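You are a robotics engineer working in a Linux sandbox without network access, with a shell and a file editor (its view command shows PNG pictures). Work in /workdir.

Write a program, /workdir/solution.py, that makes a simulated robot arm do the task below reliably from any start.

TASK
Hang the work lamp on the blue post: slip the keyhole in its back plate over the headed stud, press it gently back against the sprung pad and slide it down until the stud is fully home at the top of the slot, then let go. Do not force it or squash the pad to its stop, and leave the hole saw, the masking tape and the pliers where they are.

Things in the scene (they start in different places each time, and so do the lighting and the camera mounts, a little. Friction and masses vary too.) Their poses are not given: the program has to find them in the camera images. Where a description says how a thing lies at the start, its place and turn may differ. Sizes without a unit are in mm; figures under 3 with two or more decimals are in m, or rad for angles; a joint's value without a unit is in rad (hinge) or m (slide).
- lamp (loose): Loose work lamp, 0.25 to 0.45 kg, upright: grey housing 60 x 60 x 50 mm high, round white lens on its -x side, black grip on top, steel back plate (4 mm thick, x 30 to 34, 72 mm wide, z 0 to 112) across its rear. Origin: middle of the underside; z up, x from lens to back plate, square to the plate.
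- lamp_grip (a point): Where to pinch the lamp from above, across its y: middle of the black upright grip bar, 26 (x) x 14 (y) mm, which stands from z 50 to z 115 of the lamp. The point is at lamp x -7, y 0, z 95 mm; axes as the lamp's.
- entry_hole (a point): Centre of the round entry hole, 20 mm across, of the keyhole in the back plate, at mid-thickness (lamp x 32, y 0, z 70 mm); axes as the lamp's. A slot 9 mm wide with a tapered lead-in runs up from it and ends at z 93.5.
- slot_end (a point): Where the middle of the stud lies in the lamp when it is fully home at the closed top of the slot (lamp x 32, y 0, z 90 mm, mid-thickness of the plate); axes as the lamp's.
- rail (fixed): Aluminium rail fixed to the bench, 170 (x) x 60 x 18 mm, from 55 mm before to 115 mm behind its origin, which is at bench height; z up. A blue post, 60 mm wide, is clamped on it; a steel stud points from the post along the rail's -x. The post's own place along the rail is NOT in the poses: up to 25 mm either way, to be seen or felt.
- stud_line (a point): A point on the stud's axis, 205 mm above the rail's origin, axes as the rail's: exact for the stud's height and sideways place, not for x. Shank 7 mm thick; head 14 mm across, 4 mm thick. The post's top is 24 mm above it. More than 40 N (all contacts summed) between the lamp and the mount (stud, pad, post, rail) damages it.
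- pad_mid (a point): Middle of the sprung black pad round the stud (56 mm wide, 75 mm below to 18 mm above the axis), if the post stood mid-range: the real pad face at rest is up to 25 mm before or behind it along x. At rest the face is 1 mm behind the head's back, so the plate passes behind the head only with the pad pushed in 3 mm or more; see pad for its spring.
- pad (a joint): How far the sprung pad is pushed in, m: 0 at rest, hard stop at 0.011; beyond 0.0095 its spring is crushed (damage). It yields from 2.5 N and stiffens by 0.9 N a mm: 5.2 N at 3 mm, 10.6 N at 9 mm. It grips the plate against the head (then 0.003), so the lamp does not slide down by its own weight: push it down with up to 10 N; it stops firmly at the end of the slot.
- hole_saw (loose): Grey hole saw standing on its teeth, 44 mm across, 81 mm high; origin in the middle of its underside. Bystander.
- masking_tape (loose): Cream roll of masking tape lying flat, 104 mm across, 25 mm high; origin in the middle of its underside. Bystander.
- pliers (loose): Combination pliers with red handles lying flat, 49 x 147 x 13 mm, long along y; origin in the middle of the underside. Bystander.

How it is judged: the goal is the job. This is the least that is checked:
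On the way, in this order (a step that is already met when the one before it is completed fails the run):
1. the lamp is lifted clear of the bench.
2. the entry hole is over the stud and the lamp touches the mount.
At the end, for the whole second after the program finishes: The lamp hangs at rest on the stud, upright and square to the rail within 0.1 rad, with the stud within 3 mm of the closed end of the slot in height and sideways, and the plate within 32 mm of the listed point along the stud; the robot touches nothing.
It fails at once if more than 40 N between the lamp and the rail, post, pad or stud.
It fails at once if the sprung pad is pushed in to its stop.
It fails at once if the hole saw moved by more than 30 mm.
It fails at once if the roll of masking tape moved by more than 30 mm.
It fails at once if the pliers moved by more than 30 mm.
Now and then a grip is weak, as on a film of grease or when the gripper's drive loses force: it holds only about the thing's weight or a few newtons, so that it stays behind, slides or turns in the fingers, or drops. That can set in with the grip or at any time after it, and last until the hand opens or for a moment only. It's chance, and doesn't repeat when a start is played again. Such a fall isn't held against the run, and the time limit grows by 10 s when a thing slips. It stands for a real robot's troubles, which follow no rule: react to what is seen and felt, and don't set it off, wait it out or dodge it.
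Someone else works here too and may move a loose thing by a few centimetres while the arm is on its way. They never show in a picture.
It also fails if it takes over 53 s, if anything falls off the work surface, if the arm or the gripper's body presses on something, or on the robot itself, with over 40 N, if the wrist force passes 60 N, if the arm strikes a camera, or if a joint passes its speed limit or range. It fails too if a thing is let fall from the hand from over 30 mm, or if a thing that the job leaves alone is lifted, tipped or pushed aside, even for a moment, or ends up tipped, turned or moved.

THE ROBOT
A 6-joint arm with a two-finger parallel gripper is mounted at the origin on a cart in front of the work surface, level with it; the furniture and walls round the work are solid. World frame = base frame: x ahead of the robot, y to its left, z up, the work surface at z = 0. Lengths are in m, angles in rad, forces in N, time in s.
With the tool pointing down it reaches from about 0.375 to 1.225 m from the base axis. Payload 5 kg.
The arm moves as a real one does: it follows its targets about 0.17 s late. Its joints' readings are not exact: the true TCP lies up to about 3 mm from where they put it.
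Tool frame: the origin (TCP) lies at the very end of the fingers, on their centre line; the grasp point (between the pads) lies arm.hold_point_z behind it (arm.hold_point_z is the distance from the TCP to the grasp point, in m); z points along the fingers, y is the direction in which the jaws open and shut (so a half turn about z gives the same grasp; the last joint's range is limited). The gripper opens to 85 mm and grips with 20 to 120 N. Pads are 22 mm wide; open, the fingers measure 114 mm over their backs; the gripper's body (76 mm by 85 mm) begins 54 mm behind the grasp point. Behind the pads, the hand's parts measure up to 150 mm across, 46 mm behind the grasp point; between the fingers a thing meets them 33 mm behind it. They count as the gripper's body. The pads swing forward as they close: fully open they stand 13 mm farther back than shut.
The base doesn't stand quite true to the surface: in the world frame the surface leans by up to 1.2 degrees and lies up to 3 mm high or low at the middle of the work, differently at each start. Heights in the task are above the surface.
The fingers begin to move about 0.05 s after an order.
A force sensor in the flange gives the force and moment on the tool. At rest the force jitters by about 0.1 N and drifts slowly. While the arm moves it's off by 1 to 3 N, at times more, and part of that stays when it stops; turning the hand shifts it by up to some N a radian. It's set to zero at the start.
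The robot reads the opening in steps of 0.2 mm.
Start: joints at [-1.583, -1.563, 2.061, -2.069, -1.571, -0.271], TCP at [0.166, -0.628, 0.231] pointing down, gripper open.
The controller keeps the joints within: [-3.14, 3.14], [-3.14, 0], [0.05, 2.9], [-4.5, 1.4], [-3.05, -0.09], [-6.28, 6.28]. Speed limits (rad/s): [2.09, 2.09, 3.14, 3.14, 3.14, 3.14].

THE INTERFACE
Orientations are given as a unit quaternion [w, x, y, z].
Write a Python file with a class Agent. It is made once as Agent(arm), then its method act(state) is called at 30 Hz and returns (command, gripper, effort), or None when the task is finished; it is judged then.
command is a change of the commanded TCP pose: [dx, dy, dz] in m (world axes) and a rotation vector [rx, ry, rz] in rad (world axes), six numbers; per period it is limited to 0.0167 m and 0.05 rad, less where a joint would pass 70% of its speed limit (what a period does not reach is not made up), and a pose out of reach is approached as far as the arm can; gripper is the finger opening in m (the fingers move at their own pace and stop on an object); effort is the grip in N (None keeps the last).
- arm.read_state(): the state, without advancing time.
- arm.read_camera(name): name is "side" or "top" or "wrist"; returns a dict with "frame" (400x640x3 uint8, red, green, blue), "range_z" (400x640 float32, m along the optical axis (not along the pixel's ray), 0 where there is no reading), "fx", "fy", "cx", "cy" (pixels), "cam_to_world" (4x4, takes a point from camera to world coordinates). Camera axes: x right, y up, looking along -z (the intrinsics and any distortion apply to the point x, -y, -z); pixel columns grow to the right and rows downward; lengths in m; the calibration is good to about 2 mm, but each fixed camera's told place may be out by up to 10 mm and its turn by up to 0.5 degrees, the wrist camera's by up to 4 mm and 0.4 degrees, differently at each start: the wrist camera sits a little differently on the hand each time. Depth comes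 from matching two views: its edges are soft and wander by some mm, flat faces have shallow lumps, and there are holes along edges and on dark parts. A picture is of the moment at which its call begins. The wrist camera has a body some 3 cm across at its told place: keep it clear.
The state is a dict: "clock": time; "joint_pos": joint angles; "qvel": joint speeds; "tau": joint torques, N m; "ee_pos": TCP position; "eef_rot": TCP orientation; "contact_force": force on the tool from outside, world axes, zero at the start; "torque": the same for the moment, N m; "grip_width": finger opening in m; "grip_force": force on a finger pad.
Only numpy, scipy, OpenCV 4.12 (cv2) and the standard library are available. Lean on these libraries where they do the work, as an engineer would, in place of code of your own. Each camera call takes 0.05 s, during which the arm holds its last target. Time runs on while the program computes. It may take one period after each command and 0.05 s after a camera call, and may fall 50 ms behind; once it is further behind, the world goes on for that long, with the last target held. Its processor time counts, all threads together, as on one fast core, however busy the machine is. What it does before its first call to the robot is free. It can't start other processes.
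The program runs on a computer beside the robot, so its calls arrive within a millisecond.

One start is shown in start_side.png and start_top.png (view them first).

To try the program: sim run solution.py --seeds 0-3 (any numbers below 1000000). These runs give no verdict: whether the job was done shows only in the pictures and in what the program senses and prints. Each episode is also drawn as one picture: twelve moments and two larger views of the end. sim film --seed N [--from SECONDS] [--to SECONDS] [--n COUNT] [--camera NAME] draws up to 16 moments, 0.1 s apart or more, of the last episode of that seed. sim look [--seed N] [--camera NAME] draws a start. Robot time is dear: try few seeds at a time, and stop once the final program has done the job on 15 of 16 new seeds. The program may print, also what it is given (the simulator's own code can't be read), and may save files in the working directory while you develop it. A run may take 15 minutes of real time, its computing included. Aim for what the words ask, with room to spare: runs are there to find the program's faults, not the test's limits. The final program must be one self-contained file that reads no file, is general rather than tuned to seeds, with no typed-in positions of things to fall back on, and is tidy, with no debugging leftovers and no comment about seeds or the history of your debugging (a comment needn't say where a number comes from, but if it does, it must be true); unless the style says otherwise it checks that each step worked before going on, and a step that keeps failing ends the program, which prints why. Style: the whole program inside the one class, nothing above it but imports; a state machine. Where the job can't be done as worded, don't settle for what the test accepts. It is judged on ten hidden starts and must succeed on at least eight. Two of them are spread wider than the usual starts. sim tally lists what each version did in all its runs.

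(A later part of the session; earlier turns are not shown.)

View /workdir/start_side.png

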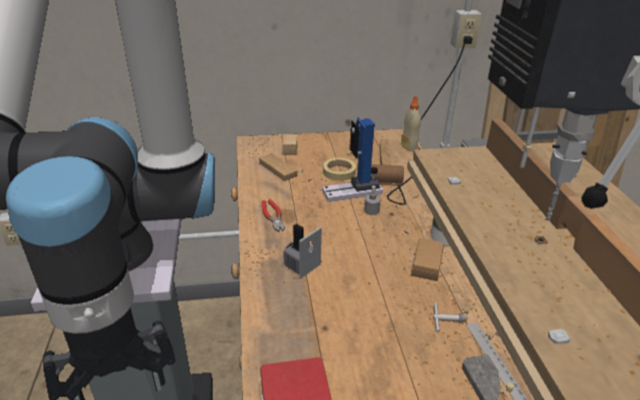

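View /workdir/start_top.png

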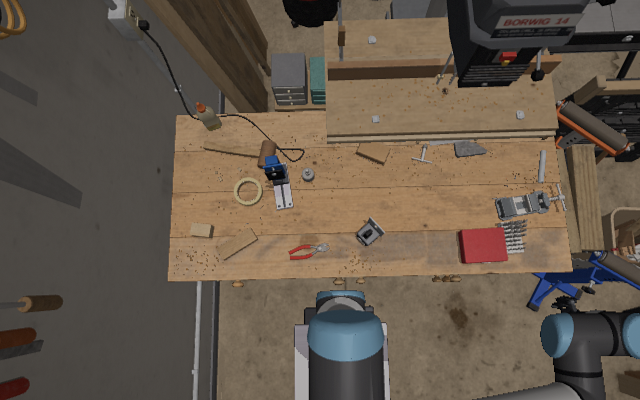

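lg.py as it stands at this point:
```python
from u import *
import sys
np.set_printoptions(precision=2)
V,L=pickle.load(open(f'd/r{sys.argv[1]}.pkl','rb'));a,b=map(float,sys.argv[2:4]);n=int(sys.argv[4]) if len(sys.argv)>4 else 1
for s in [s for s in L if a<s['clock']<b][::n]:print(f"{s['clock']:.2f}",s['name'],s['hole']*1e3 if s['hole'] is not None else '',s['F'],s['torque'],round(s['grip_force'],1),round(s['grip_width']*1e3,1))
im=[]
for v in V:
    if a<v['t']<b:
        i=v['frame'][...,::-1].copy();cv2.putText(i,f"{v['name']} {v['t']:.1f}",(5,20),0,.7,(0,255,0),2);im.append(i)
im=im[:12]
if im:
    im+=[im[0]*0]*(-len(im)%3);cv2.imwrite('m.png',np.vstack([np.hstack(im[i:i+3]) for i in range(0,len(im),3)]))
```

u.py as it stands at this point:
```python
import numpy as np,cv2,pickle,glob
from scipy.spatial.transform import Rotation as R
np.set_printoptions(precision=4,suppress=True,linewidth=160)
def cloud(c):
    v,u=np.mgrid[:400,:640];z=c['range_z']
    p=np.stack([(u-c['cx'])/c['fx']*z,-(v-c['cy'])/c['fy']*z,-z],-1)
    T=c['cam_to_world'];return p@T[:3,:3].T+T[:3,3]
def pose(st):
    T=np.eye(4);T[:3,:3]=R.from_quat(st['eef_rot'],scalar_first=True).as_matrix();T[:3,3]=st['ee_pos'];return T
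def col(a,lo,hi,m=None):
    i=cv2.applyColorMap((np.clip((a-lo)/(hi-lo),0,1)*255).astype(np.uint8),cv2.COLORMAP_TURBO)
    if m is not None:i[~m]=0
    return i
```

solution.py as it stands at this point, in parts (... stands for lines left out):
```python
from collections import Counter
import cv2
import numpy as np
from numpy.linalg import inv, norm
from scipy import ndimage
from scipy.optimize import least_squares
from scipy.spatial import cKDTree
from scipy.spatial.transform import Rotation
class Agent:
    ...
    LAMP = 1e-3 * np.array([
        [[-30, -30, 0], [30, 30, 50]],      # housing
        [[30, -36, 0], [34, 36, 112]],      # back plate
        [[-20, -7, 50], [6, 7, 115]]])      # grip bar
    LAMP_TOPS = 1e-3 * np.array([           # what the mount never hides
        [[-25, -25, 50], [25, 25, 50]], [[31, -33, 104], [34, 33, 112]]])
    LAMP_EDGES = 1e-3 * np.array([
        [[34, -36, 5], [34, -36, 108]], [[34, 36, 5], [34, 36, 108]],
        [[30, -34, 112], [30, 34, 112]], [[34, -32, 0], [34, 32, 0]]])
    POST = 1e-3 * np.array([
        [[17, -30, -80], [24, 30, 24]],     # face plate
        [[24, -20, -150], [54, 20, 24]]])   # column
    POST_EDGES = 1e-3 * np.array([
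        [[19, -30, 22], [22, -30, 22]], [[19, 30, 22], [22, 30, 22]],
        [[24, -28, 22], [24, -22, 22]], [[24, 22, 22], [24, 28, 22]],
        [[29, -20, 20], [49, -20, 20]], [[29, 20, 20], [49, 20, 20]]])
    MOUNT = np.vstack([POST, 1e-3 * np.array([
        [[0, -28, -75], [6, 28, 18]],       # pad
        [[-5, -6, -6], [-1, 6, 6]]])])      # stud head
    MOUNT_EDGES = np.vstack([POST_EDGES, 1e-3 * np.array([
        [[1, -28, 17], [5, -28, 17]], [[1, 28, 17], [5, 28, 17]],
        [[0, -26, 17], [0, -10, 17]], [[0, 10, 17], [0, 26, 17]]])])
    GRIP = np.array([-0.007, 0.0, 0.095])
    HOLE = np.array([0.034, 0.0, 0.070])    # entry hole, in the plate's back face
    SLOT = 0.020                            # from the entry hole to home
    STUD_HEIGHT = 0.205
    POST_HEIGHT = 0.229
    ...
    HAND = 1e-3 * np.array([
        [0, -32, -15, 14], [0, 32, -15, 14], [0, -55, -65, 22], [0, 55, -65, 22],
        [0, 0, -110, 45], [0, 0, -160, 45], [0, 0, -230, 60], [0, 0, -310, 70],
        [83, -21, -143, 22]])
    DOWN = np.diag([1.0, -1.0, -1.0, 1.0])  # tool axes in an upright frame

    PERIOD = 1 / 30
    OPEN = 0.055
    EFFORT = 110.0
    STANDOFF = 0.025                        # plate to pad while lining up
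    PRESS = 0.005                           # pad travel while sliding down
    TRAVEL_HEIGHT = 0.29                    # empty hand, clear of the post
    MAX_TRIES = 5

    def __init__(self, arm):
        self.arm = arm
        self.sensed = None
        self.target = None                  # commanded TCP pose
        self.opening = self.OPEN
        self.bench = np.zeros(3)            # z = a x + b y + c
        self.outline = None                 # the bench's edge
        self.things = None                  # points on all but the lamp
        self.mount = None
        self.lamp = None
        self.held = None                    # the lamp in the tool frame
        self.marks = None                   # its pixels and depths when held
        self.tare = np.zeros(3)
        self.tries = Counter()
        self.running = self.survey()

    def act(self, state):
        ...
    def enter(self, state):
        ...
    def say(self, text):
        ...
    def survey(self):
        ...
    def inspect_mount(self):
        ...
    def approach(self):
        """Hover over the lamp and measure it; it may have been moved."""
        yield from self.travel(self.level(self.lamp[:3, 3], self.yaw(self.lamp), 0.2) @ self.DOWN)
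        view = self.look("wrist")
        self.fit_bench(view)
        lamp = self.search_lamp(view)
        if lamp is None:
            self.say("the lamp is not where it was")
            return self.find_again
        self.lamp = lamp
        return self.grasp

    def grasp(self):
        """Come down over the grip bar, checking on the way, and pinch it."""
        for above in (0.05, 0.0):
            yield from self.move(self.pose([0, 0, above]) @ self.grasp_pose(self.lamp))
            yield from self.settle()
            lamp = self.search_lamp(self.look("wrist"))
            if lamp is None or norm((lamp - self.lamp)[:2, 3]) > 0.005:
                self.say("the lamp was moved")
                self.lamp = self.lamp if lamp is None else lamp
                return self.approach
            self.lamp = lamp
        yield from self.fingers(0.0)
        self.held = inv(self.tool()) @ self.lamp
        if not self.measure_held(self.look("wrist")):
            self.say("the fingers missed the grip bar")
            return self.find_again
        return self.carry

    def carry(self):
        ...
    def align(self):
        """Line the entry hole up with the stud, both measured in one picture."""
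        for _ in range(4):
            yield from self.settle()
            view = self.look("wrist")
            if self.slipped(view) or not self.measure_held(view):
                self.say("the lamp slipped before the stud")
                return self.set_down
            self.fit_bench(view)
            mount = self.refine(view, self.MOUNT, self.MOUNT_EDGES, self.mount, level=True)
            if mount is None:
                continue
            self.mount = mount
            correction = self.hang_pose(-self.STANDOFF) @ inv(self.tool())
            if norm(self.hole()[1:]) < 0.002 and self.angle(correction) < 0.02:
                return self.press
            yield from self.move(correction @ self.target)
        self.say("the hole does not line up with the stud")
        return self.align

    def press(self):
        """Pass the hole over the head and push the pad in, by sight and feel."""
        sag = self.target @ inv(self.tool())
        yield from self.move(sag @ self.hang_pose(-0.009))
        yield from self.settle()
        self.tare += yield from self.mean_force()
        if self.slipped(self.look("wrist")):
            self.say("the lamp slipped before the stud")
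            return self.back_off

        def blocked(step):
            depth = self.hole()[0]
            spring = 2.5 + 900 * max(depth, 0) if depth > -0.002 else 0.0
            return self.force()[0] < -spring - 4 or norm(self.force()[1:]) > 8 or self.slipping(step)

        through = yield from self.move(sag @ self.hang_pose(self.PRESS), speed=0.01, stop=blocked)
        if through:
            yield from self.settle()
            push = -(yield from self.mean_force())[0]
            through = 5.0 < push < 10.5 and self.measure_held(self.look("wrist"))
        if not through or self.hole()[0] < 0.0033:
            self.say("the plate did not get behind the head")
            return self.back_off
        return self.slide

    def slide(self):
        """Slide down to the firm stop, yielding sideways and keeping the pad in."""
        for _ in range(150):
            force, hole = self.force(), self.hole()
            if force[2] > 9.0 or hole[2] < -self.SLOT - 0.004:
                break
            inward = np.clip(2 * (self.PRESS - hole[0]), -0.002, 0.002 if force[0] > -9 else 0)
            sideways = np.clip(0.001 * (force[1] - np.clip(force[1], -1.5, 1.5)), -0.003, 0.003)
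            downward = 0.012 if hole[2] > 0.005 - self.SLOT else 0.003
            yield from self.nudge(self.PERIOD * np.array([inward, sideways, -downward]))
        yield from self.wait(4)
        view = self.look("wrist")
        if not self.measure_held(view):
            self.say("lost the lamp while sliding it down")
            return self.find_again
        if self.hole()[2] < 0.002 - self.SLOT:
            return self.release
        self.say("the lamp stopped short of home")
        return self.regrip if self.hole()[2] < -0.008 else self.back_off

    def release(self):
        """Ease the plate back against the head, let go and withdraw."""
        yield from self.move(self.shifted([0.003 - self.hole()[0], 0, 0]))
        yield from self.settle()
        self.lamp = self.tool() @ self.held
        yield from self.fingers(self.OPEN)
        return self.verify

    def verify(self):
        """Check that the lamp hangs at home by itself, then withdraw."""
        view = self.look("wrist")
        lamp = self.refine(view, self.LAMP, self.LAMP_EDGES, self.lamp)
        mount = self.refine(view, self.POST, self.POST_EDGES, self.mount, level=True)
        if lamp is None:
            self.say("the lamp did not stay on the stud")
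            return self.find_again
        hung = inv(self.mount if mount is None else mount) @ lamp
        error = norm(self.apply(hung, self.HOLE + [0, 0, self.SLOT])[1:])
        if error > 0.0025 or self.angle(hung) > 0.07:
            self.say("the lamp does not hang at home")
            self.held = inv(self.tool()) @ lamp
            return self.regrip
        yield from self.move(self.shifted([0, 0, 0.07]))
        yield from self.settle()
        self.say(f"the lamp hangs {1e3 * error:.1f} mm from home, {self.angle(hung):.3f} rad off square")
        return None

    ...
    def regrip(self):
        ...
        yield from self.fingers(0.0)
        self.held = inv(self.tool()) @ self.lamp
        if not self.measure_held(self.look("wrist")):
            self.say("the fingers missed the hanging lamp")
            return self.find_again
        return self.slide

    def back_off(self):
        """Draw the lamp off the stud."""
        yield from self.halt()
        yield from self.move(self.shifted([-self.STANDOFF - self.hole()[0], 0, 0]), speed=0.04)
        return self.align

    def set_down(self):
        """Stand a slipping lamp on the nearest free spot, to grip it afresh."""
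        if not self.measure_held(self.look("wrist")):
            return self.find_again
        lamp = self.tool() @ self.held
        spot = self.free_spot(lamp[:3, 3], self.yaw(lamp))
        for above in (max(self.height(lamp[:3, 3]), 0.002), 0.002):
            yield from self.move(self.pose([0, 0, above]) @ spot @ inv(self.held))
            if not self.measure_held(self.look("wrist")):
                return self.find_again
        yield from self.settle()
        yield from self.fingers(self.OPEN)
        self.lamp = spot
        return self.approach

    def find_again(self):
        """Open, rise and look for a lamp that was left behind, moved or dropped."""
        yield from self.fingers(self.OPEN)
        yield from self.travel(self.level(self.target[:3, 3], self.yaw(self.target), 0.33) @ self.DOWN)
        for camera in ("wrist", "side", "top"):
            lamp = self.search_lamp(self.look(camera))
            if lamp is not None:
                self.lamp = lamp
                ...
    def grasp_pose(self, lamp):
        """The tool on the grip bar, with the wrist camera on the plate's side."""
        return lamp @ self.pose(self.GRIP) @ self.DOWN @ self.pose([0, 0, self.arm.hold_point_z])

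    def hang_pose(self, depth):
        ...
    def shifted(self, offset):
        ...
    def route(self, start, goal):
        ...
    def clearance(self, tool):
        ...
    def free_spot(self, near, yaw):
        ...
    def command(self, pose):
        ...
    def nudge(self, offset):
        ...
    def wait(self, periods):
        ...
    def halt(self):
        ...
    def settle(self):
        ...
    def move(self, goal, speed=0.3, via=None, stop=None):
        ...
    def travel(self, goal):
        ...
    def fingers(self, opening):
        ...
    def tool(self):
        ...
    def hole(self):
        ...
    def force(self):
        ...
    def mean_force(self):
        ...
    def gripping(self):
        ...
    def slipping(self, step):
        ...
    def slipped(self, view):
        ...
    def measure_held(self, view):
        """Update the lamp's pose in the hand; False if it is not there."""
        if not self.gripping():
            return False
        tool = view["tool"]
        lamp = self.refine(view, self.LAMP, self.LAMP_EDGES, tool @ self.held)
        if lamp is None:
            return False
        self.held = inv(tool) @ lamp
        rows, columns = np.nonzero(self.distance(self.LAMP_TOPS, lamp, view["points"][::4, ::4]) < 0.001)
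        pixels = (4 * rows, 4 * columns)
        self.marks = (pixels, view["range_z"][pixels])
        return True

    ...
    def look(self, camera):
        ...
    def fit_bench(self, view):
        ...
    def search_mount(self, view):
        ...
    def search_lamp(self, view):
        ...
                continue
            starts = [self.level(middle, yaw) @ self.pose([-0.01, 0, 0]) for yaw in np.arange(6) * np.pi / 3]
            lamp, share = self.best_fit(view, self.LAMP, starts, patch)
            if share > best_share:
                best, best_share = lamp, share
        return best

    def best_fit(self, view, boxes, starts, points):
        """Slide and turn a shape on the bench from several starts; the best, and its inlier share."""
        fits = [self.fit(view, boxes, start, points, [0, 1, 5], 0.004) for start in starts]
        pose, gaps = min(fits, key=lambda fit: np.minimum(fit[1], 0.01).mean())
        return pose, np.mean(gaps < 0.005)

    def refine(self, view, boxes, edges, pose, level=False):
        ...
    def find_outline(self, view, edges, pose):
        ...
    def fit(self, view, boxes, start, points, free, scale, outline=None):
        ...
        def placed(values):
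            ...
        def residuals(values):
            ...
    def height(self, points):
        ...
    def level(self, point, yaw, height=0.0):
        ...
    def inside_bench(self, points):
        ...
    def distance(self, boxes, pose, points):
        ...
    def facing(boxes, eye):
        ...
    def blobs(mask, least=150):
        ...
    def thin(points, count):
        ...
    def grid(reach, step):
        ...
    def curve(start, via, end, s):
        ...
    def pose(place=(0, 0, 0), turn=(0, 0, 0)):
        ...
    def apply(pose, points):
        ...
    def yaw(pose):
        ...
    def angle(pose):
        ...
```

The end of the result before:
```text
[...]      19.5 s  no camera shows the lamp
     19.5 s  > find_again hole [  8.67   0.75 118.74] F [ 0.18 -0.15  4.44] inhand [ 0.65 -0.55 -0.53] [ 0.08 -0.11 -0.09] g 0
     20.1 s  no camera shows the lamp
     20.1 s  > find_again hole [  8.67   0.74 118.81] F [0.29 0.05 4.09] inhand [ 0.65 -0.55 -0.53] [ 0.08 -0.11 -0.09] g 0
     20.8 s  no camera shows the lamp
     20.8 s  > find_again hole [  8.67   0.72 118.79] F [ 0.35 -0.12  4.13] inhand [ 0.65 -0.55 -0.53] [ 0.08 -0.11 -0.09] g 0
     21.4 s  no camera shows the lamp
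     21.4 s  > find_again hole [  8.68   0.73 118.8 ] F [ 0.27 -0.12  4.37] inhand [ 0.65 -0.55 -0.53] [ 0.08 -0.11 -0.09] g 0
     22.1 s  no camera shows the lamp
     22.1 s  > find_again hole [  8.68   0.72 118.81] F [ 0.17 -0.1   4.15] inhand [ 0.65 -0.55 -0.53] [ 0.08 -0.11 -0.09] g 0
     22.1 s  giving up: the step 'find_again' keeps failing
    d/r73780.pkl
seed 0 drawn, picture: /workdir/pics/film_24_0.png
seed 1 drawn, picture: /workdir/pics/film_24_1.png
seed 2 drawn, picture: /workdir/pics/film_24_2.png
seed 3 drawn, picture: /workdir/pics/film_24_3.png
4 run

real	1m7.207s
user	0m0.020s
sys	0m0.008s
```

```bash
cd /workdir; python3 lg.py 12671 15.5 23.3 3
```

View /workdir/m.png

View /workdir/pics/film_24_1.png

```text
15.53 press [-9.12  0.16 -0.02] [-9.29 -6.   -2.82] [-0.13  0.37  0.06] 107.1 12.8
15.63 press [-9.01  0.17  0.01] [-9.03 -5.89 -2.86] [-0.14  0.38  0.08] 107.1 12.8
15.78 press [-8.98  0.18 -0.02] [0.18 0.19 0.01] [-0.12  0.38  0.07] 107.1 12.8
15.88 press [-8.7   0.18  0.02] [ 0.07  0.13 -0.09] [-0.13  0.4   0.08] 107.1 12.8
16.03 press [-7.87  0.16  0.01] [0.07 0.19 0.2 ] [-0.11  0.38  0.09] 107.1 12.8
16.13 press [-7.16  0.18  0.02] [-0.21  0.23  0.07] [-0.11  0.41  0.07] 107.1 12.8
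16.28 press [-6.02  0.18 -0.  ] [-0.34  0.24 -0.06] [-0.12  0.38  0.07] 107.1 12.8
16.38 press [-5.24  0.2   0.  ] [-0.41  0.06  0.32] [-0.09  0.38  0.08] 107.1 12.8
16.53 press [-4.09  0.15 -0.01] [-0.28  0.23  0.25] [-0.11  0.39  0.07] 107.1 12.8
16.63 press [-3.27  0.19  0.01] [-0.09  0.23  0.08] [-0.12  0.39  0.08] 107.1 12.8
16.78 press [-2.12  0.18  0.01] [-0.21  0.2  -0.  ] [-0.12  0.39  0.06] 107.1 12.8
16.88 press [-1.34  0.18  0.01] [0.32 0.23 0.12] [-0.13  0.38  0.08] 107.1 12.8
17.03 press [-0.18  0.16 -0.  ] [-1.29 -0.01  0.89] [-0.06  0.75  0.13] 107.1 12.8
17.13 press [ 0.47  0.2  -0.11] [-3.15  0.23  1.21] [0.08 1.22 0.16] 107.1 12.8
17.28 press [ 1.52  0.23 -0.19] [-4.06  0.31  1.14] [0.15 1.45 0.18] 107.2 12.8
17.38 press [ 2.27  0.23 -0.23] [-4.44 -0.12  1.21] [0.18 1.64 0.2 ] 107.2 12.8
17.53 press [ 3.34  0.22 -0.28] [-5.62 -0.13  0.81] [0.23 1.88 0.21] 107.3 12.8
17.63 press [ 4.    0.22 -0.3 ] [-6.23  0.09  1.04] [0.27 2.01 0.22] 107.3 12.8
17.73 press [ 4.33  0.23 -0.33] [-6.67  0.07  1.16] [0.32 2.11 0.22] 107.3 12.8
17.83 press [ 4.49  0.23 -0.35] [-7.01  0.09  1.35] [0.29 2.12 0.24] 107.3 12.8
17.98 slide [ 4.82  0.23 -0.27] [-7.02  0.14  1.46] [0.33 2.15 0.26] 107.3 12.8
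18.08 slide [ 4.86  0.23 -0.72] [-6.62  0.5   1.52] [0.41 2.13 0.26] 107.3 12.8
18.18 slide [ 4.9   0.24 -1.61] [-6.59  0.23  1.47] [0.4  2.1  0.24] 107.4 12.8
18.28 slide [ 4.9   0.24 -2.72] [-6.26  0.46  1.57] [0.4  2.11 0.25] 107.4 12.8
18.38 slide [ 4.92  0.24 -3.89] [-6.25  0.76  2.1 ] [0.42 2.11 0.26] 107.4 12.8
18.48 slide [ 4.95  0.22 -5.06] [-6.44  0.11  1.82] [0.4  2.1  0.27] 107.4 12.8
18.58 slide [ 4.96  0.23 -6.25] [-6.46  0.39  2.29] [0.4  2.09 0.23] 107.4 12.8
18.68 slide [ 4.97  0.25 -7.46] [-6.79  0.61  2.1 ] [0.42 2.11 0.26] 107.4 12.8
18.78 slide [ 4.96  0.23 -8.66] [-6.64  0.72  2.18] [0.42 2.09 0.26] 107.4 12.8
18.88 slide [ 4.98  0.23 -9.85] [-6.19  0.55  2.19] [0.4  2.09 0.26] 107.4 12.8
18.98 slide [  4.98   0.24 -11.08] [-6.23  0.27  1.87] [0.4  2.09 0.25] 107.4 12.8
19.08 slide [  4.98   0.25 -12.24] [-6.53  0.33  1.93] [0.42 2.08 0.26] 107.4 12.8
19.18 slide [  4.98   0.23 -13.47] [-6.74  0.29  2.35] [0.41 2.07 0.25] 107.4 12.8
19.28 slide [  5.     0.24 -14.65] [-6.83  0.5   2.01] [0.41 2.08 0.23] 107.4 12.8
19.38 slide [  4.99   0.25 -15.83] [-6.8   0.54  1.87] [0.38 2.07 0.27] 107.4 12.8
19.48 slide [  4.98   0.24 -16.71] [-6.67  0.58  1.6 ] [0.4  2.06 0.25] 107.4 12.8
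19.58 slide [  4.97   0.27 -17.21] [-6.26  0.75  2.  ] [0.4  2.05 0.26] 107.4 12.8
19.68 slide [  4.99   0.23 -17.59] [-6.52  0.76  2.11] [0.42 2.07 0.26] 107.4 12.8
19.78 slide [  5.     0.24 -17.9 ] [-6.18  0.88  2.34] [0.42 2.07 0.26] 107.4 12.8
19.88 slide [  5.02   0.23 -18.22] [-6.61  0.68  2.26] [0.41 2.07 0.28] 107.4 12.8
19.98 slide [  5.02   0.23 -18.51] [-6.61  0.43  2.19] [0.42 2.08 0.26] 107.4 12.8
20.08 slide [  5.     0.24 -18.83] [-6.71  0.7   2.19] [0.42 2.07 0.26] 107.4 12.8
20.18 slide [  5.     0.24 -19.16] [-6.45  0.72  2.21] [0.42 2.05 0.25] 107.4 12.8
20.28 slide [  4.99   0.25 -19.43] [-6.69  0.26  2.27] [0.4  2.08 0.27] 107.3 12.8
20.38 slide [  5.1    0.24 -19.62] [-7.15  0.4   5.05] [0.38 2.27 0.26] 107.6 12.8
20.48 slide [  5.2    0.26 -19.75] [-7.76  0.29  7.64] [0.43 2.46 0.28] 108.1 12.8
20.58 slide [  5.33   0.21 -19.85] [-8.2   0.62 10.25] [0.46 2.59 0.26] 108.5 12.8
20.68 release [  6.5    0.59 -20.23] [-8.22  0.44 11.91] [0.54 2.66 0.26] 108.8 12.8
20.83 release [  6.5    0.58 -20.2 ] [-5.34  0.65 10.71] [0.4  1.9  0.26] 108.7 12.8
20.93 release [  5.63   0.57 -20.2 ] [-4.1   0.6   8.72] [0.32 1.58 0.24] 108.3 12.8
21.03 release [  4.39   0.53 -20.17] [-3.11  0.57  8.25] [0.15 1.3  0.23] 108.4 12.8
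21.13 release [  4.09   0.52 -20.04] [9.35 1.04 0.24] [-0.49 -1.8   0.23] 107.4 12.8
21.23 release [  3.74   0.52 -20.14] [0.87 0.3  3.05] [-0.14  0.33  0.07] 0.0 18.7
21.33 release [  3.32   0.52 -20.4 ] [0.71 0.4  3.12] [-0.11  0.33  0.07] 0.0 33.5
21.43 release [  3.24   0.53 -20.43] [0.38 0.21 2.95] [-0.13  0.34  0.08] 0.0 48.5
21.53 release [  3.25   0.53 -20.42] [0.31 0.58 3.18] [-0.12  0.32  0.05] 0.0 54.9
21.68 find_again [  3.23   0.51 -20.42] [0.48 0.45 2.85] [-0.15  0.34  0.08] 0.0 55.1
21.78 find_again [  3.25   0.51 -20.42] [0.59 0.34 3.16] [-0.12  0.32  0.07] 0.0 55.1
21.88 find_again [  3.24   0.51 -20.34] [0.38 0.35 3.18] [-0.12  0.32  0.07] 0.0 55.1
21.98 find_again [  3.1    0.54 -18.42] [0.01 0.23 2.11] [-0.14  0.33  0.06] 0.0 55.1
22.08 find_again [  3.02   0.65 -11.32] [ 0.65 -0.03  1.87] [-0.15  0.34  0.07] 0.0 55.1
22.18 find_again [3.16 0.88 2.88] [0.32 0.42 0.63] [-0.15  0.34  0.06] 0.0 55.1
22.28 find_again [ 3.49  1.22 24.53] [0.22 0.3  1.84] [-0.14  0.34  0.06] 0.0 55.1
22.38 find_again [ 3.93  1.61 50.88] [0.24 0.84 2.38] [-0.13  0.31  0.07] 0.0 55.1
22.48 find_again [ 4.15  2.02 76.32] [-0.32 -0.32  3.69] [-0.14  0.35  0.08] 0.0 55.1
22.58 find_again [ 4.02  2.34 96.34] [-0.3   0.24  3.81] [-0.13  0.36  0.07] 0.0 55.1
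22.68 find_again [  3.81   2.56 109.29] [ 0.2  -0.02  3.78] [-0.14  0.35  0.07] 0.0 55.1
22.78 find_again [  3.56   2.66 115.26] [0.35 0.21 2.78] [-0.12  0.33  0.08] 0.0 55.1
22.88 find_again [  3.36   2.69 117.41] [0.29 0.67 2.75] [-0.13  0.33  0.08] 0.0 55.1
22.98 find_again [  3.28   2.72 118.16] [0.21 0.23 2.64] [-0.14  0.33  0.08] 0.0 55.1
23.08 find_again [  3.22   2.72 118.51] [0.11 0.06 2.74] [-0.15  0.35  0.07] 0.0 55.1
```

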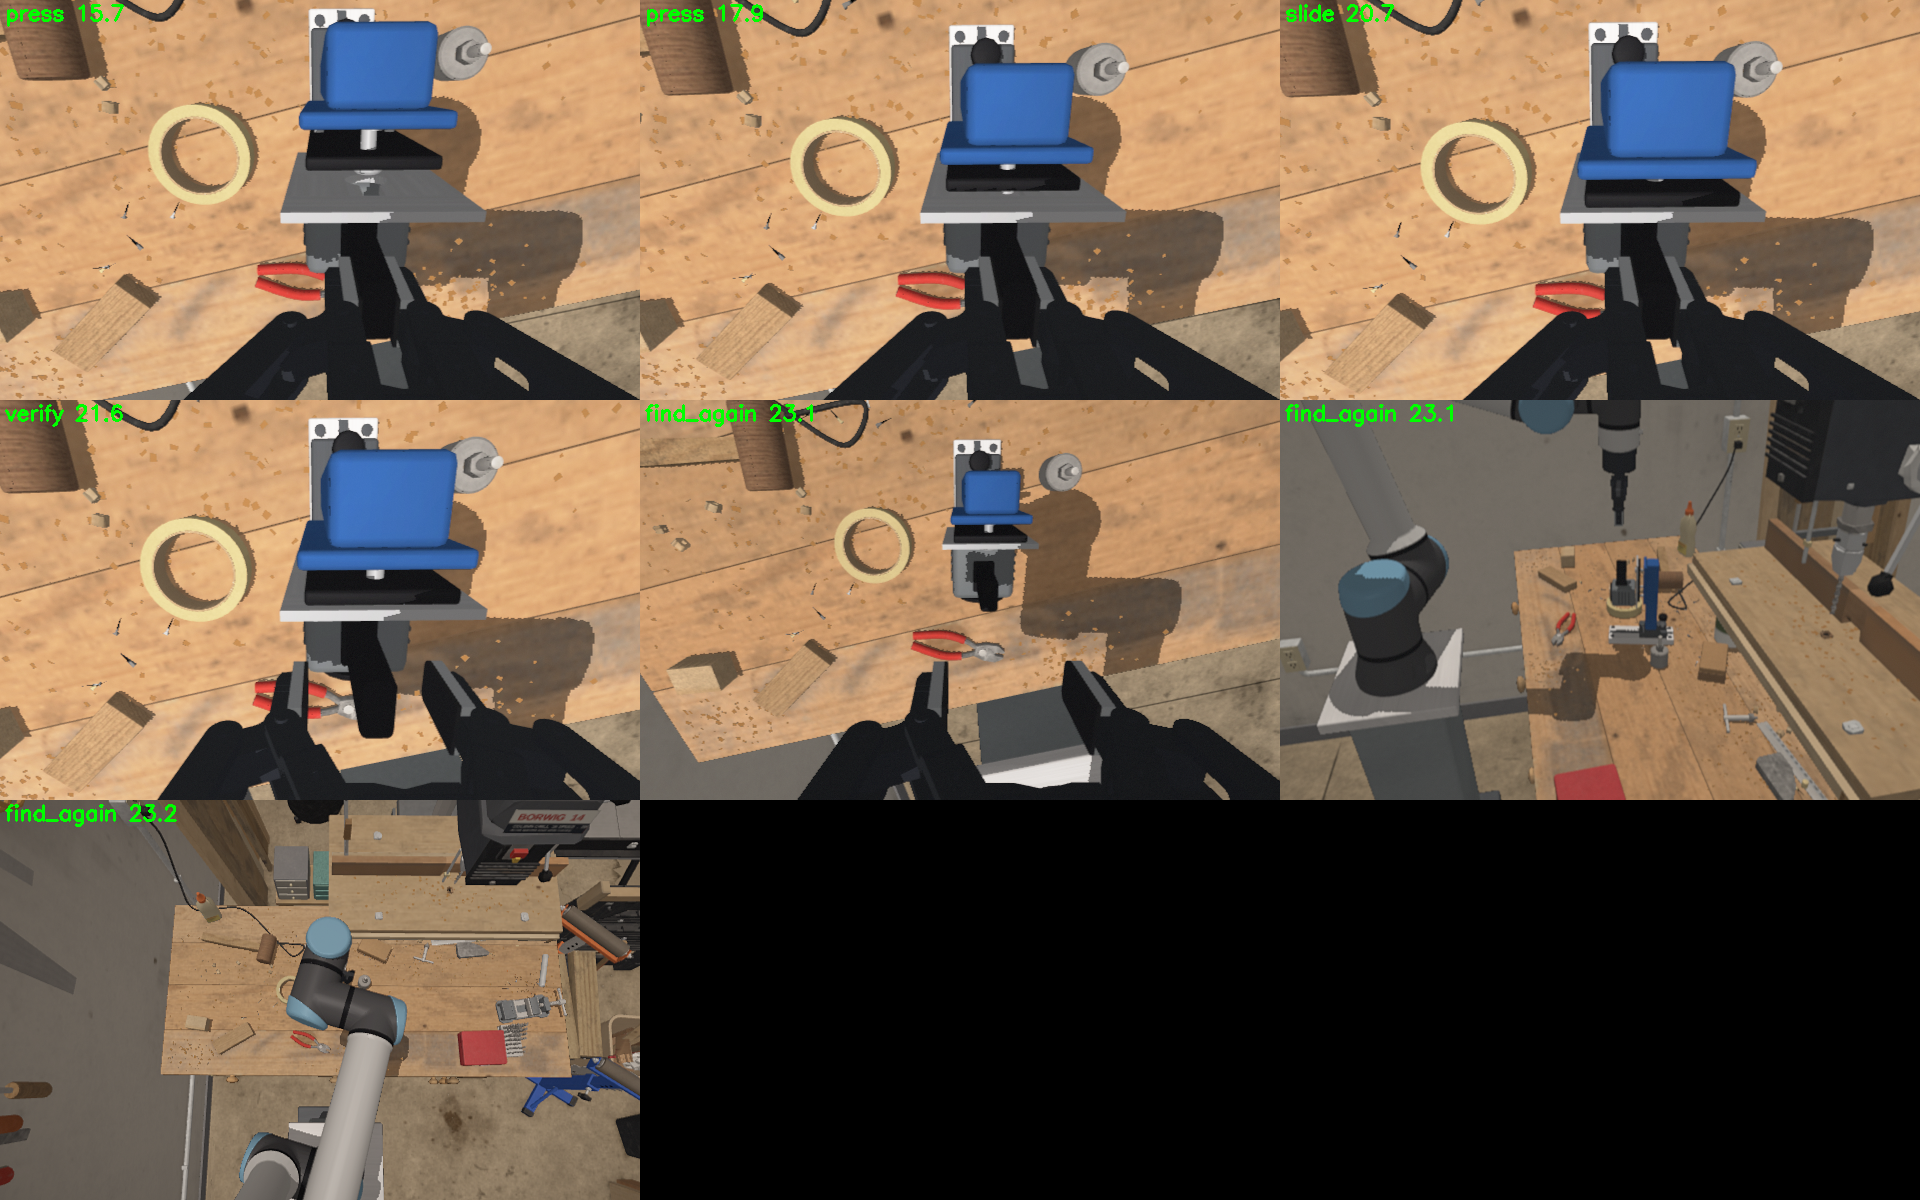

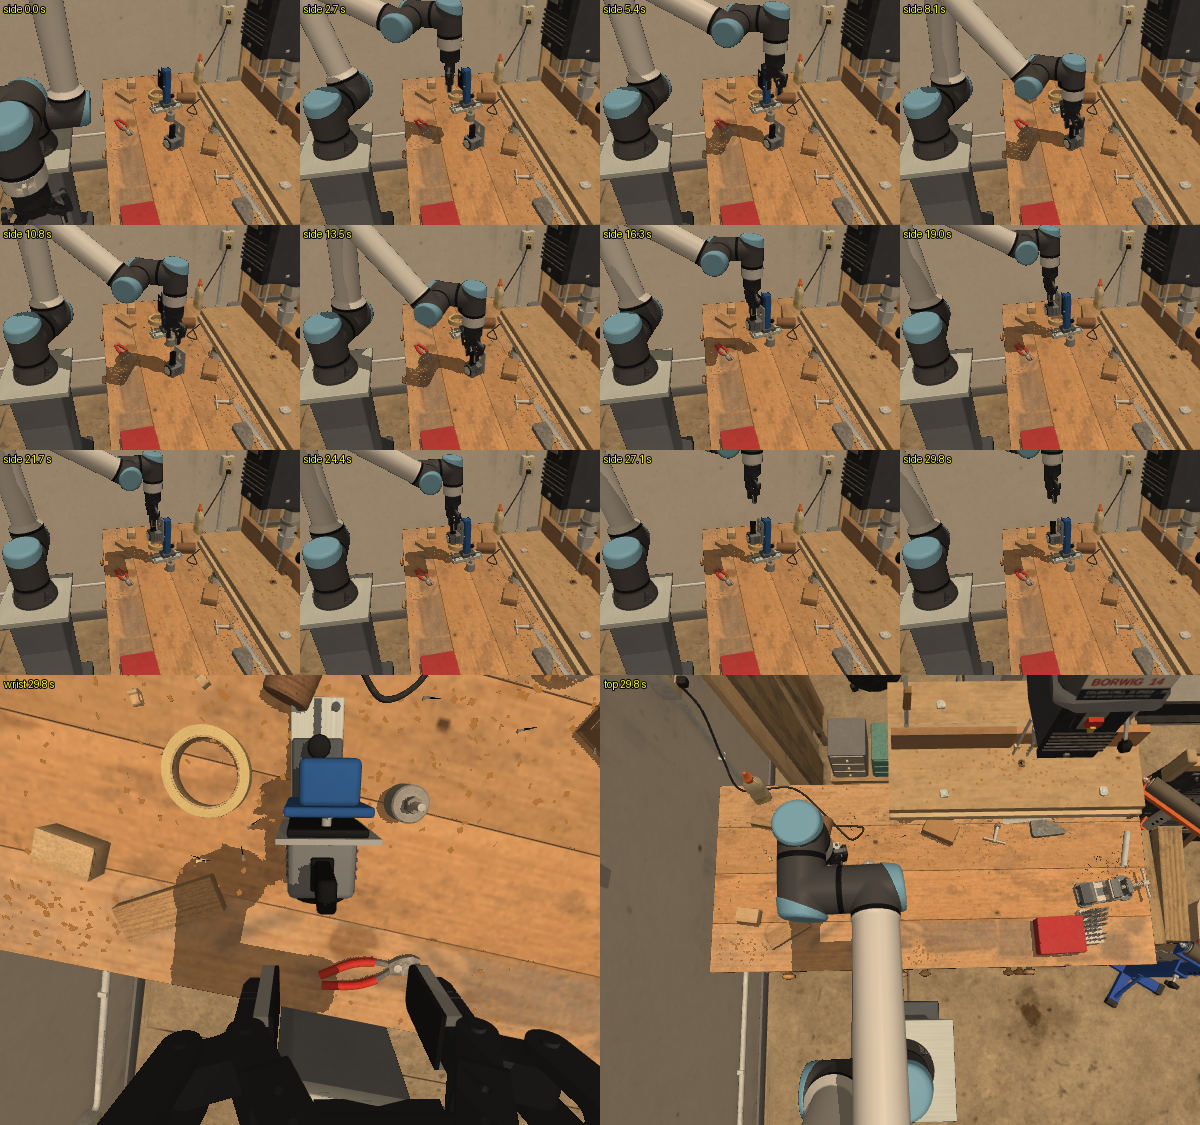

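```bash
cd /workdir; python3 - <<'E'
s=open('solution.py').read()
def rep(a,b):
    global s
    assert s.count(a)==1,a
    s=s.replace(a,b)
def fn(name,new):
    global s
    i=s.index('    def '+name+'(');j=min(k for k in(s.find('\n    def ',i+5),s.find('\n    # ---',i+5),s.find('\n    @static',i+5)) if k>0)
    s=s[:i]+new.lstrip('\n')+s[j:]
rep('''
    GRIP = np''','''    PAD_SWEEP = 1e-3 * np.array([[[2.5, -31, -80], [55, 31, 20.5]], [[7, -31, 0], [55, 31, 27]]])

    GRIP = np''')
rep("    TRAVEL_HEIGHT = 0.29                    # empty hand, clear of the post\n","    BEHIND_HEAD = 0.002                     # pad travel from which the plate may be caught\n")
rep("        self.marks = None ","        self.jaw_middle = 0.0               # tool y at which the camera sees the jaws meet\n        self.marks = None ")
rep("self.pose([0, 0, self.arm.hold_point_z])","self.pose([0, -self.jaw_middle, self.arm.hold_point_z])")
rep('''            return self.find_again
        return self.carry''','''            return self.find_again
        self.jaw_middle = self.apply(self.held, self.GRIP)[1]
        return self.carry''')
rep("if self.slipped(view) or not self.measure_held(view):","if self.weak() or self.slipped(view) or not self.measure_held(view):")
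rep('''        if self.slipped(self.look("wrist")):
            self.say("the lamp slipped before the stud")
            return self.back_off
''','')
rep('''        yield from self.move(sag @ self.hang_pose(-0.009))
''','''        if not (yield from self.move(sag @ self.hang_pose(-0.009), stop=self.slipping)):
            self.say("the lamp slipped before the stud")
            return self.back_off
''')
fn('slide','''
    def slide(self):
        """Slide down to the firm stop, yielding sideways and keeping the pad in."""
        for step in range(150):
            if step % 8 == 7 and self.slipped(self.arm.read_camera("wrist")):
                if not self.measure_held(self.look("wrist")):
                    break
                if self.hole()[0] < self.BEHIND_HEAD or self.hole()[2] < 0.001 - self.SLOT:
                    break
            force, hole = self.force(), self.hole()
            to_go = self.SLOT + hole[2]
            if force[2] > (7.0 if to_go < 0.0015 else 10.0) or to_go < -0.004:
                break
            inward = np.clip(2 * (self.PRESS - hole[0]), -0.002, 0.002 if force[0] > -9 else 0)
            sideways = np.clip(0.001 * (force[1] - np.clip(force[1], -1.5, 1.5)), -0.003, 0.003)
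            downward = 0.012 if to_go > 0.005 else 0.003
            yield from self.nudge(self.PERIOD * np.array([inward, sideways, -downward]))
        yield from self.halt()
        yield from self.settle()
        if not self.measure_held(self.look("wrist")):
            self.say("lost hold of the lamp while sliding it down")
            return self.let_go
        depth, _, drop = self.hole()
        if depth > self.BEHIND_HEAD and drop < 0.002 - self.SLOT:
            return self.ease
        self.say("the lamp stopped short of home")
        return self.regrip if depth > self.BEHIND_HEAD and drop < -0.008 else self.back_off
''')
fn('release','''
    def ease(self):
        """Let the pad bring the plate back nearly to the head."""
        yield from self.move(self.shifted([min(0.0035 - self.hole()[0], 0), 0, 0]))
        yield from self.settle()
        return self.let_go
''')
rep('''    def verify(self):
        """Check that the lamp hangs at home by itself, then withdraw."""
        view = self.look("wrist")
        lamp = self.refine(view, self.LAMP, self.LAMP_EDGES, self.lamp)
''','''    def let_go(self):
        """Open, check that the lamp hangs at home by itself, and withdraw."""
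        yield from self.fingers(self.OPEN)
        view = self.look("wrist")
        lamp = self.track_lamp(view, self.tool() @ self.held)
''')
fn('back_off','''
    def back_off(self):
        """Centre the hole on the stud and draw the lamp off, without forcing it."""
        yield from self.halt()
        view = self.look("wrist")
        slipped = self.weak() or self.slipped(view)
        if not self.measure_held(view):
            return self.let_go
        depth, side, drop = self.hole()
        if slipped and depth > 0.0035 and drop < -0.004:
            return self.slide

        def caught(_):
            return self.force()[0] > 6 or norm(self.force()) > 18

        if depth > -0.006:
            for offset in ([0, -side, -drop], [-0.007 - depth, 0, 0]):
                if not (yield from self.move(self.shifted(offset), speed=0.015, stop=caught)):
                    self.say("the head holds the plate")
                    yield from self.halt()
                    return self.slide
        yield from self.move(self.shifted([-self.STANDOFF - self.hole()[0], 0, 0]))
        return self.set_down if slipped else self.align
''')
fn('slipping','''
    def weak(self):
        return self.sensed["grip_force"] < 0.7 * self.EFFORT or not self.gripping()

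    def slipping(self, step):
        return self.weak() or (step % 6 == 5 and self.slipped(self.arm.read_camera("wrist")))
''')
rep("lamp = self.refine(view, self.LAMP, self.LAMP_EDGES, tool @ self.held)","lamp = self.track_lamp(view, tool @ self.held)")
rep('''    def best_fit(''','''    def track_lamp(self, view, lamp):
        """Measure the lamp at the hand, near a known pose or slid and turned from it."""
        points = view["points"][::3, ::3].reshape(-1, 3)
        points = points[(norm(points - self.apply(lamp, self.GRIP), axis=1) < 0.15) & (self.height(points) > 0.006)]
        points = points[self.distance(self.PAD_SWEEP, self.mount, points) > 0]
        sample = self.thin(points, 200)
        eye = self.apply(inv(lamp), view["cam_to_world"][:3, 3])
        faces = self.facing(self.LAMP, eye)
        if len(points) < 150:
            return None
        if np.mean(self.distance(faces, lamp, sample) < 0.002) < 0.8:
            starts = [lamp @ self.pose(self.GRIP + [0, 0, slid], [0, turn, 0]) @ self.pose(-self.GRIP)
                      for slid in np.arange(-0.035, 0.016, 0.005) for turn in np.arange(-0.4, 0.41, 0.1)]
            start = min(starts, key=lambda pose: np.minimum(self.distance(faces, pose, sample), 0.008).sum())
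            near = sample[self.distance(faces, start, sample) < 0.012]
            if len(near) < 40:
                return None
            lamp = self.fit(view, self.LAMP, start, near, list(range(6)), 0.001)[0]
        return self.refine(view, points, self.LAMP, self.LAMP_EDGES, lamp, list(range(6)))

    def track_mount(self, view, boxes, edges):
        """Measure the mount near its known pose."""
        place = self.mount[:3, 3]
        points = view["points"][::3, ::3].reshape(-1, 3)
        points = points[norm(points - place, axis=1) < 0.1]
        start = self.level(place, self.yaw(self.mount), self.height(place))
        return self.refine(view, points, boxes, edges, start, [0, 1, 2, 5])

    def best_fit(''')
fn('refine','''
    def refine(self, view, points, boxes, edges, pose, free):
        """Fit a shape near a known pose to depth, then to depth and outline; None if absent."""
        for reach, scale, outlined in ((0.007, 0.001, False), (0.003, 0.0007, True)):
            near = points[self.distance(boxes, pose, points) < reach]
            if len(near) < 150:
                return None
            outline = self.find_outline(view, edges, pose) if outlined else None
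            pose, gaps = self.fit(view, boxes, pose, self.thin(near, 500), free, scale, outline)
        return pose if np.mean(gaps < 0.0015) > 0.65 else None
''')
rep("self.refine(view, self.MOUNT, self.MOUNT_EDGES, self.mount, level=True)","self.track_mount(view, self.MOUNT, self.MOUNT_EDGES)")
rep("self.refine(view, self.POST, self.POST_EDGES, self.mount, level=True)","self.track_mount(view, self.POST, self.POST_EDGES)")
open('solution.py','w').write(s)
E
cat > off.py <<'E'
from u import *
import solution,time,sys
from numpy.linalg import inv
np.set_printoptions(precision=2)
class Arm:
    hold_point_z=.0187
    def read_state(s):return s.v['sensed']
    def read_camera(s,n):return s.v
def load(v):
    a=solution.Agent(Arm());a.arm.v=v
    for k,x in v['mem'].items():setattr(a,k,x)
    return a,a.look('')
if __name__=='__main__':
  for f in sys.argv[1:]:
    V,L=pickle.load(open(f'd/r{f}.pkl','rb'))
    for v in V:
        if v['name'] in('align','press','slide','verify','let_go','set_down','back_off'):
            a,w=load(v);t=time.time();l=a.track_lamp(w,w['tool']@a.held);t=time.time()-t;m=a.track_mount(w,a.POST,a.POST_EDGES)
            l2=a.track_lamp(w,w['tool']@a.held@a.pose(a.GRIP+[.004,0,.017],[0,.13,0])@a.pose(-a.GRIP))
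            if l is None:print(f,v['name'],None);continue
            h=inv(a.mount)@l
            print(f,v['name'],a.apply(h,a.HOLE)*1e3,R.from_matrix(h[:3,:3]).as_rotvec(degrees=True),None if m is None else (inv(a.mount)@m)[:3,3]*1e3,None if l2 is None else (a.apply(inv(l)@l2,a.HOLE)-a.HOLE)*1e3,round(t,3))
E
python3 off.py 12671 39862 29334 73780
```

```text
12671 align [-25.55  -0.11  -0.37] [ 0.08  0.23 -0.07] [-7.05  1.86 -0.79] [-0.    0.02  0.  ] 0.028
12671 align [-24.81  -0.19  -0.04] [0.01 0.01 0.05] [-0.12 -0.02 -0.13] [ 0.   -0.01 -0.  ] 0.017
12671 press [-8.95  0.22  0.05] [-0.07 -0.06  0.02] [-0.26 -0.04 -0.1 ] [-0.01  0.01 -0.01] 0.031
12671 press [ 4.47  0.29 -0.35] [ 0.05  0.09 -0.05] [-3.4   4.38 -0.11] [ 0.    0.03 -0.01] 0.019
12671 slide [  5.15   0.41 -19.94] [ 0.05 -0.09  0.11] [-3.1   3.56 -0.16] [-0.   -0.01 -0.  ] 0.017
12671 verify [  2.81   0.29 -19.66] [-0.11 -0.1   0.03] [-0.12 -1.05 -0.18] [ 0.    0.01 -0.  ] 0.022
39862 set_down [ -28.22 -286.36 -134.67] [-0.22  0.27 13.95] None [ 0.    0.02 -0.01] 0.016
39862 set_down [ -29.16 -290.94 -134.64] [-0.27  0.01 14.02] None [-0.    0.04 -0.04] 0.035
39862 set_down [ -30.71 -299.81 -134.68] [-0.04  0.08 14.01] None [-0.    0.05  0.03] 0.019
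39862 align [-25.48   0.09  -0.36] [ 0.04  0.08 -0.08] [-0.2   0.33 -0.23] [ 0. -0. -0.] 0.019
39862 align [-24.76   0.04   0.  ] [0.05 0.02 0.06] [-0.19 -0.25 -0.13] [0. 0. 0.] 0.02
39862 press [-9.16 -0.05 -0.02] [-0.21  0.23 -0.01] [-0.07 -0.13 -0.14] [-0.    0.11  0.01] 0.018
39862 press [ 4.45 -0.01 -0.3 ] [ 0.03  0.09 -0.04] [-5.84  7.99 -0.18] [-0.01  0.02  0.  ] 0.02
39862 slide [  5.17   0.41 -19.89] [ 0.1  -0.26  0.29] [-3.58  3.59 -0.21] [-0.01  0.01 -0.01] 0.017
29334 align [-25.53  -0.02  -0.37] [0.12 0.17 0.11] [-0.18  1.37  0.09] [-0.   -0.02 -0.  ] 0.024
29334 press [-8.83  0.06  0.01] [ 0.03  0.03 -0.06] [-0.17 -0.37 -0.16] [0.02 0.04 0.02] 0.02
29334 press [ 4.71  0.17 -0.3 ] [-0.01  0.04 -0.04] [-3.79  3.97 -0.22] [ 0.   -0.01  0.  ] 0.023
29334 slide [  5.13   0.19 -20.03] [-0.11 -0.15 -0.27] [-3.62  4.32 -0.28] [ 0.03 -0.    0.01] 0.036
73780 align [-25.66   0.03  -0.4 ] [ 0.18  0.16 -0.04] [-0.56  0.33 -0.84] [-0.   -0.03 -0.  ] 0.023
73780 press [-8.82  0.05 -0.03] [0.01 0.11 0.07] [-0.32  0.05 -0.14] [ 0.02 -0.01  0.01] 0.018
73780 press [ 4.69 -0.07 -0.43] [-0.33  0.16 -0.03] [-3.41  4.12 -0.09] [ 0.    0.01 -0.  ] 0.02
73780 slide [  5.18  -0.11 -20.04] [-0.07 -0.02 -0.14] [-3.16  4.03 -0.28] [-0.   -0.07  0.01] 0.022
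```

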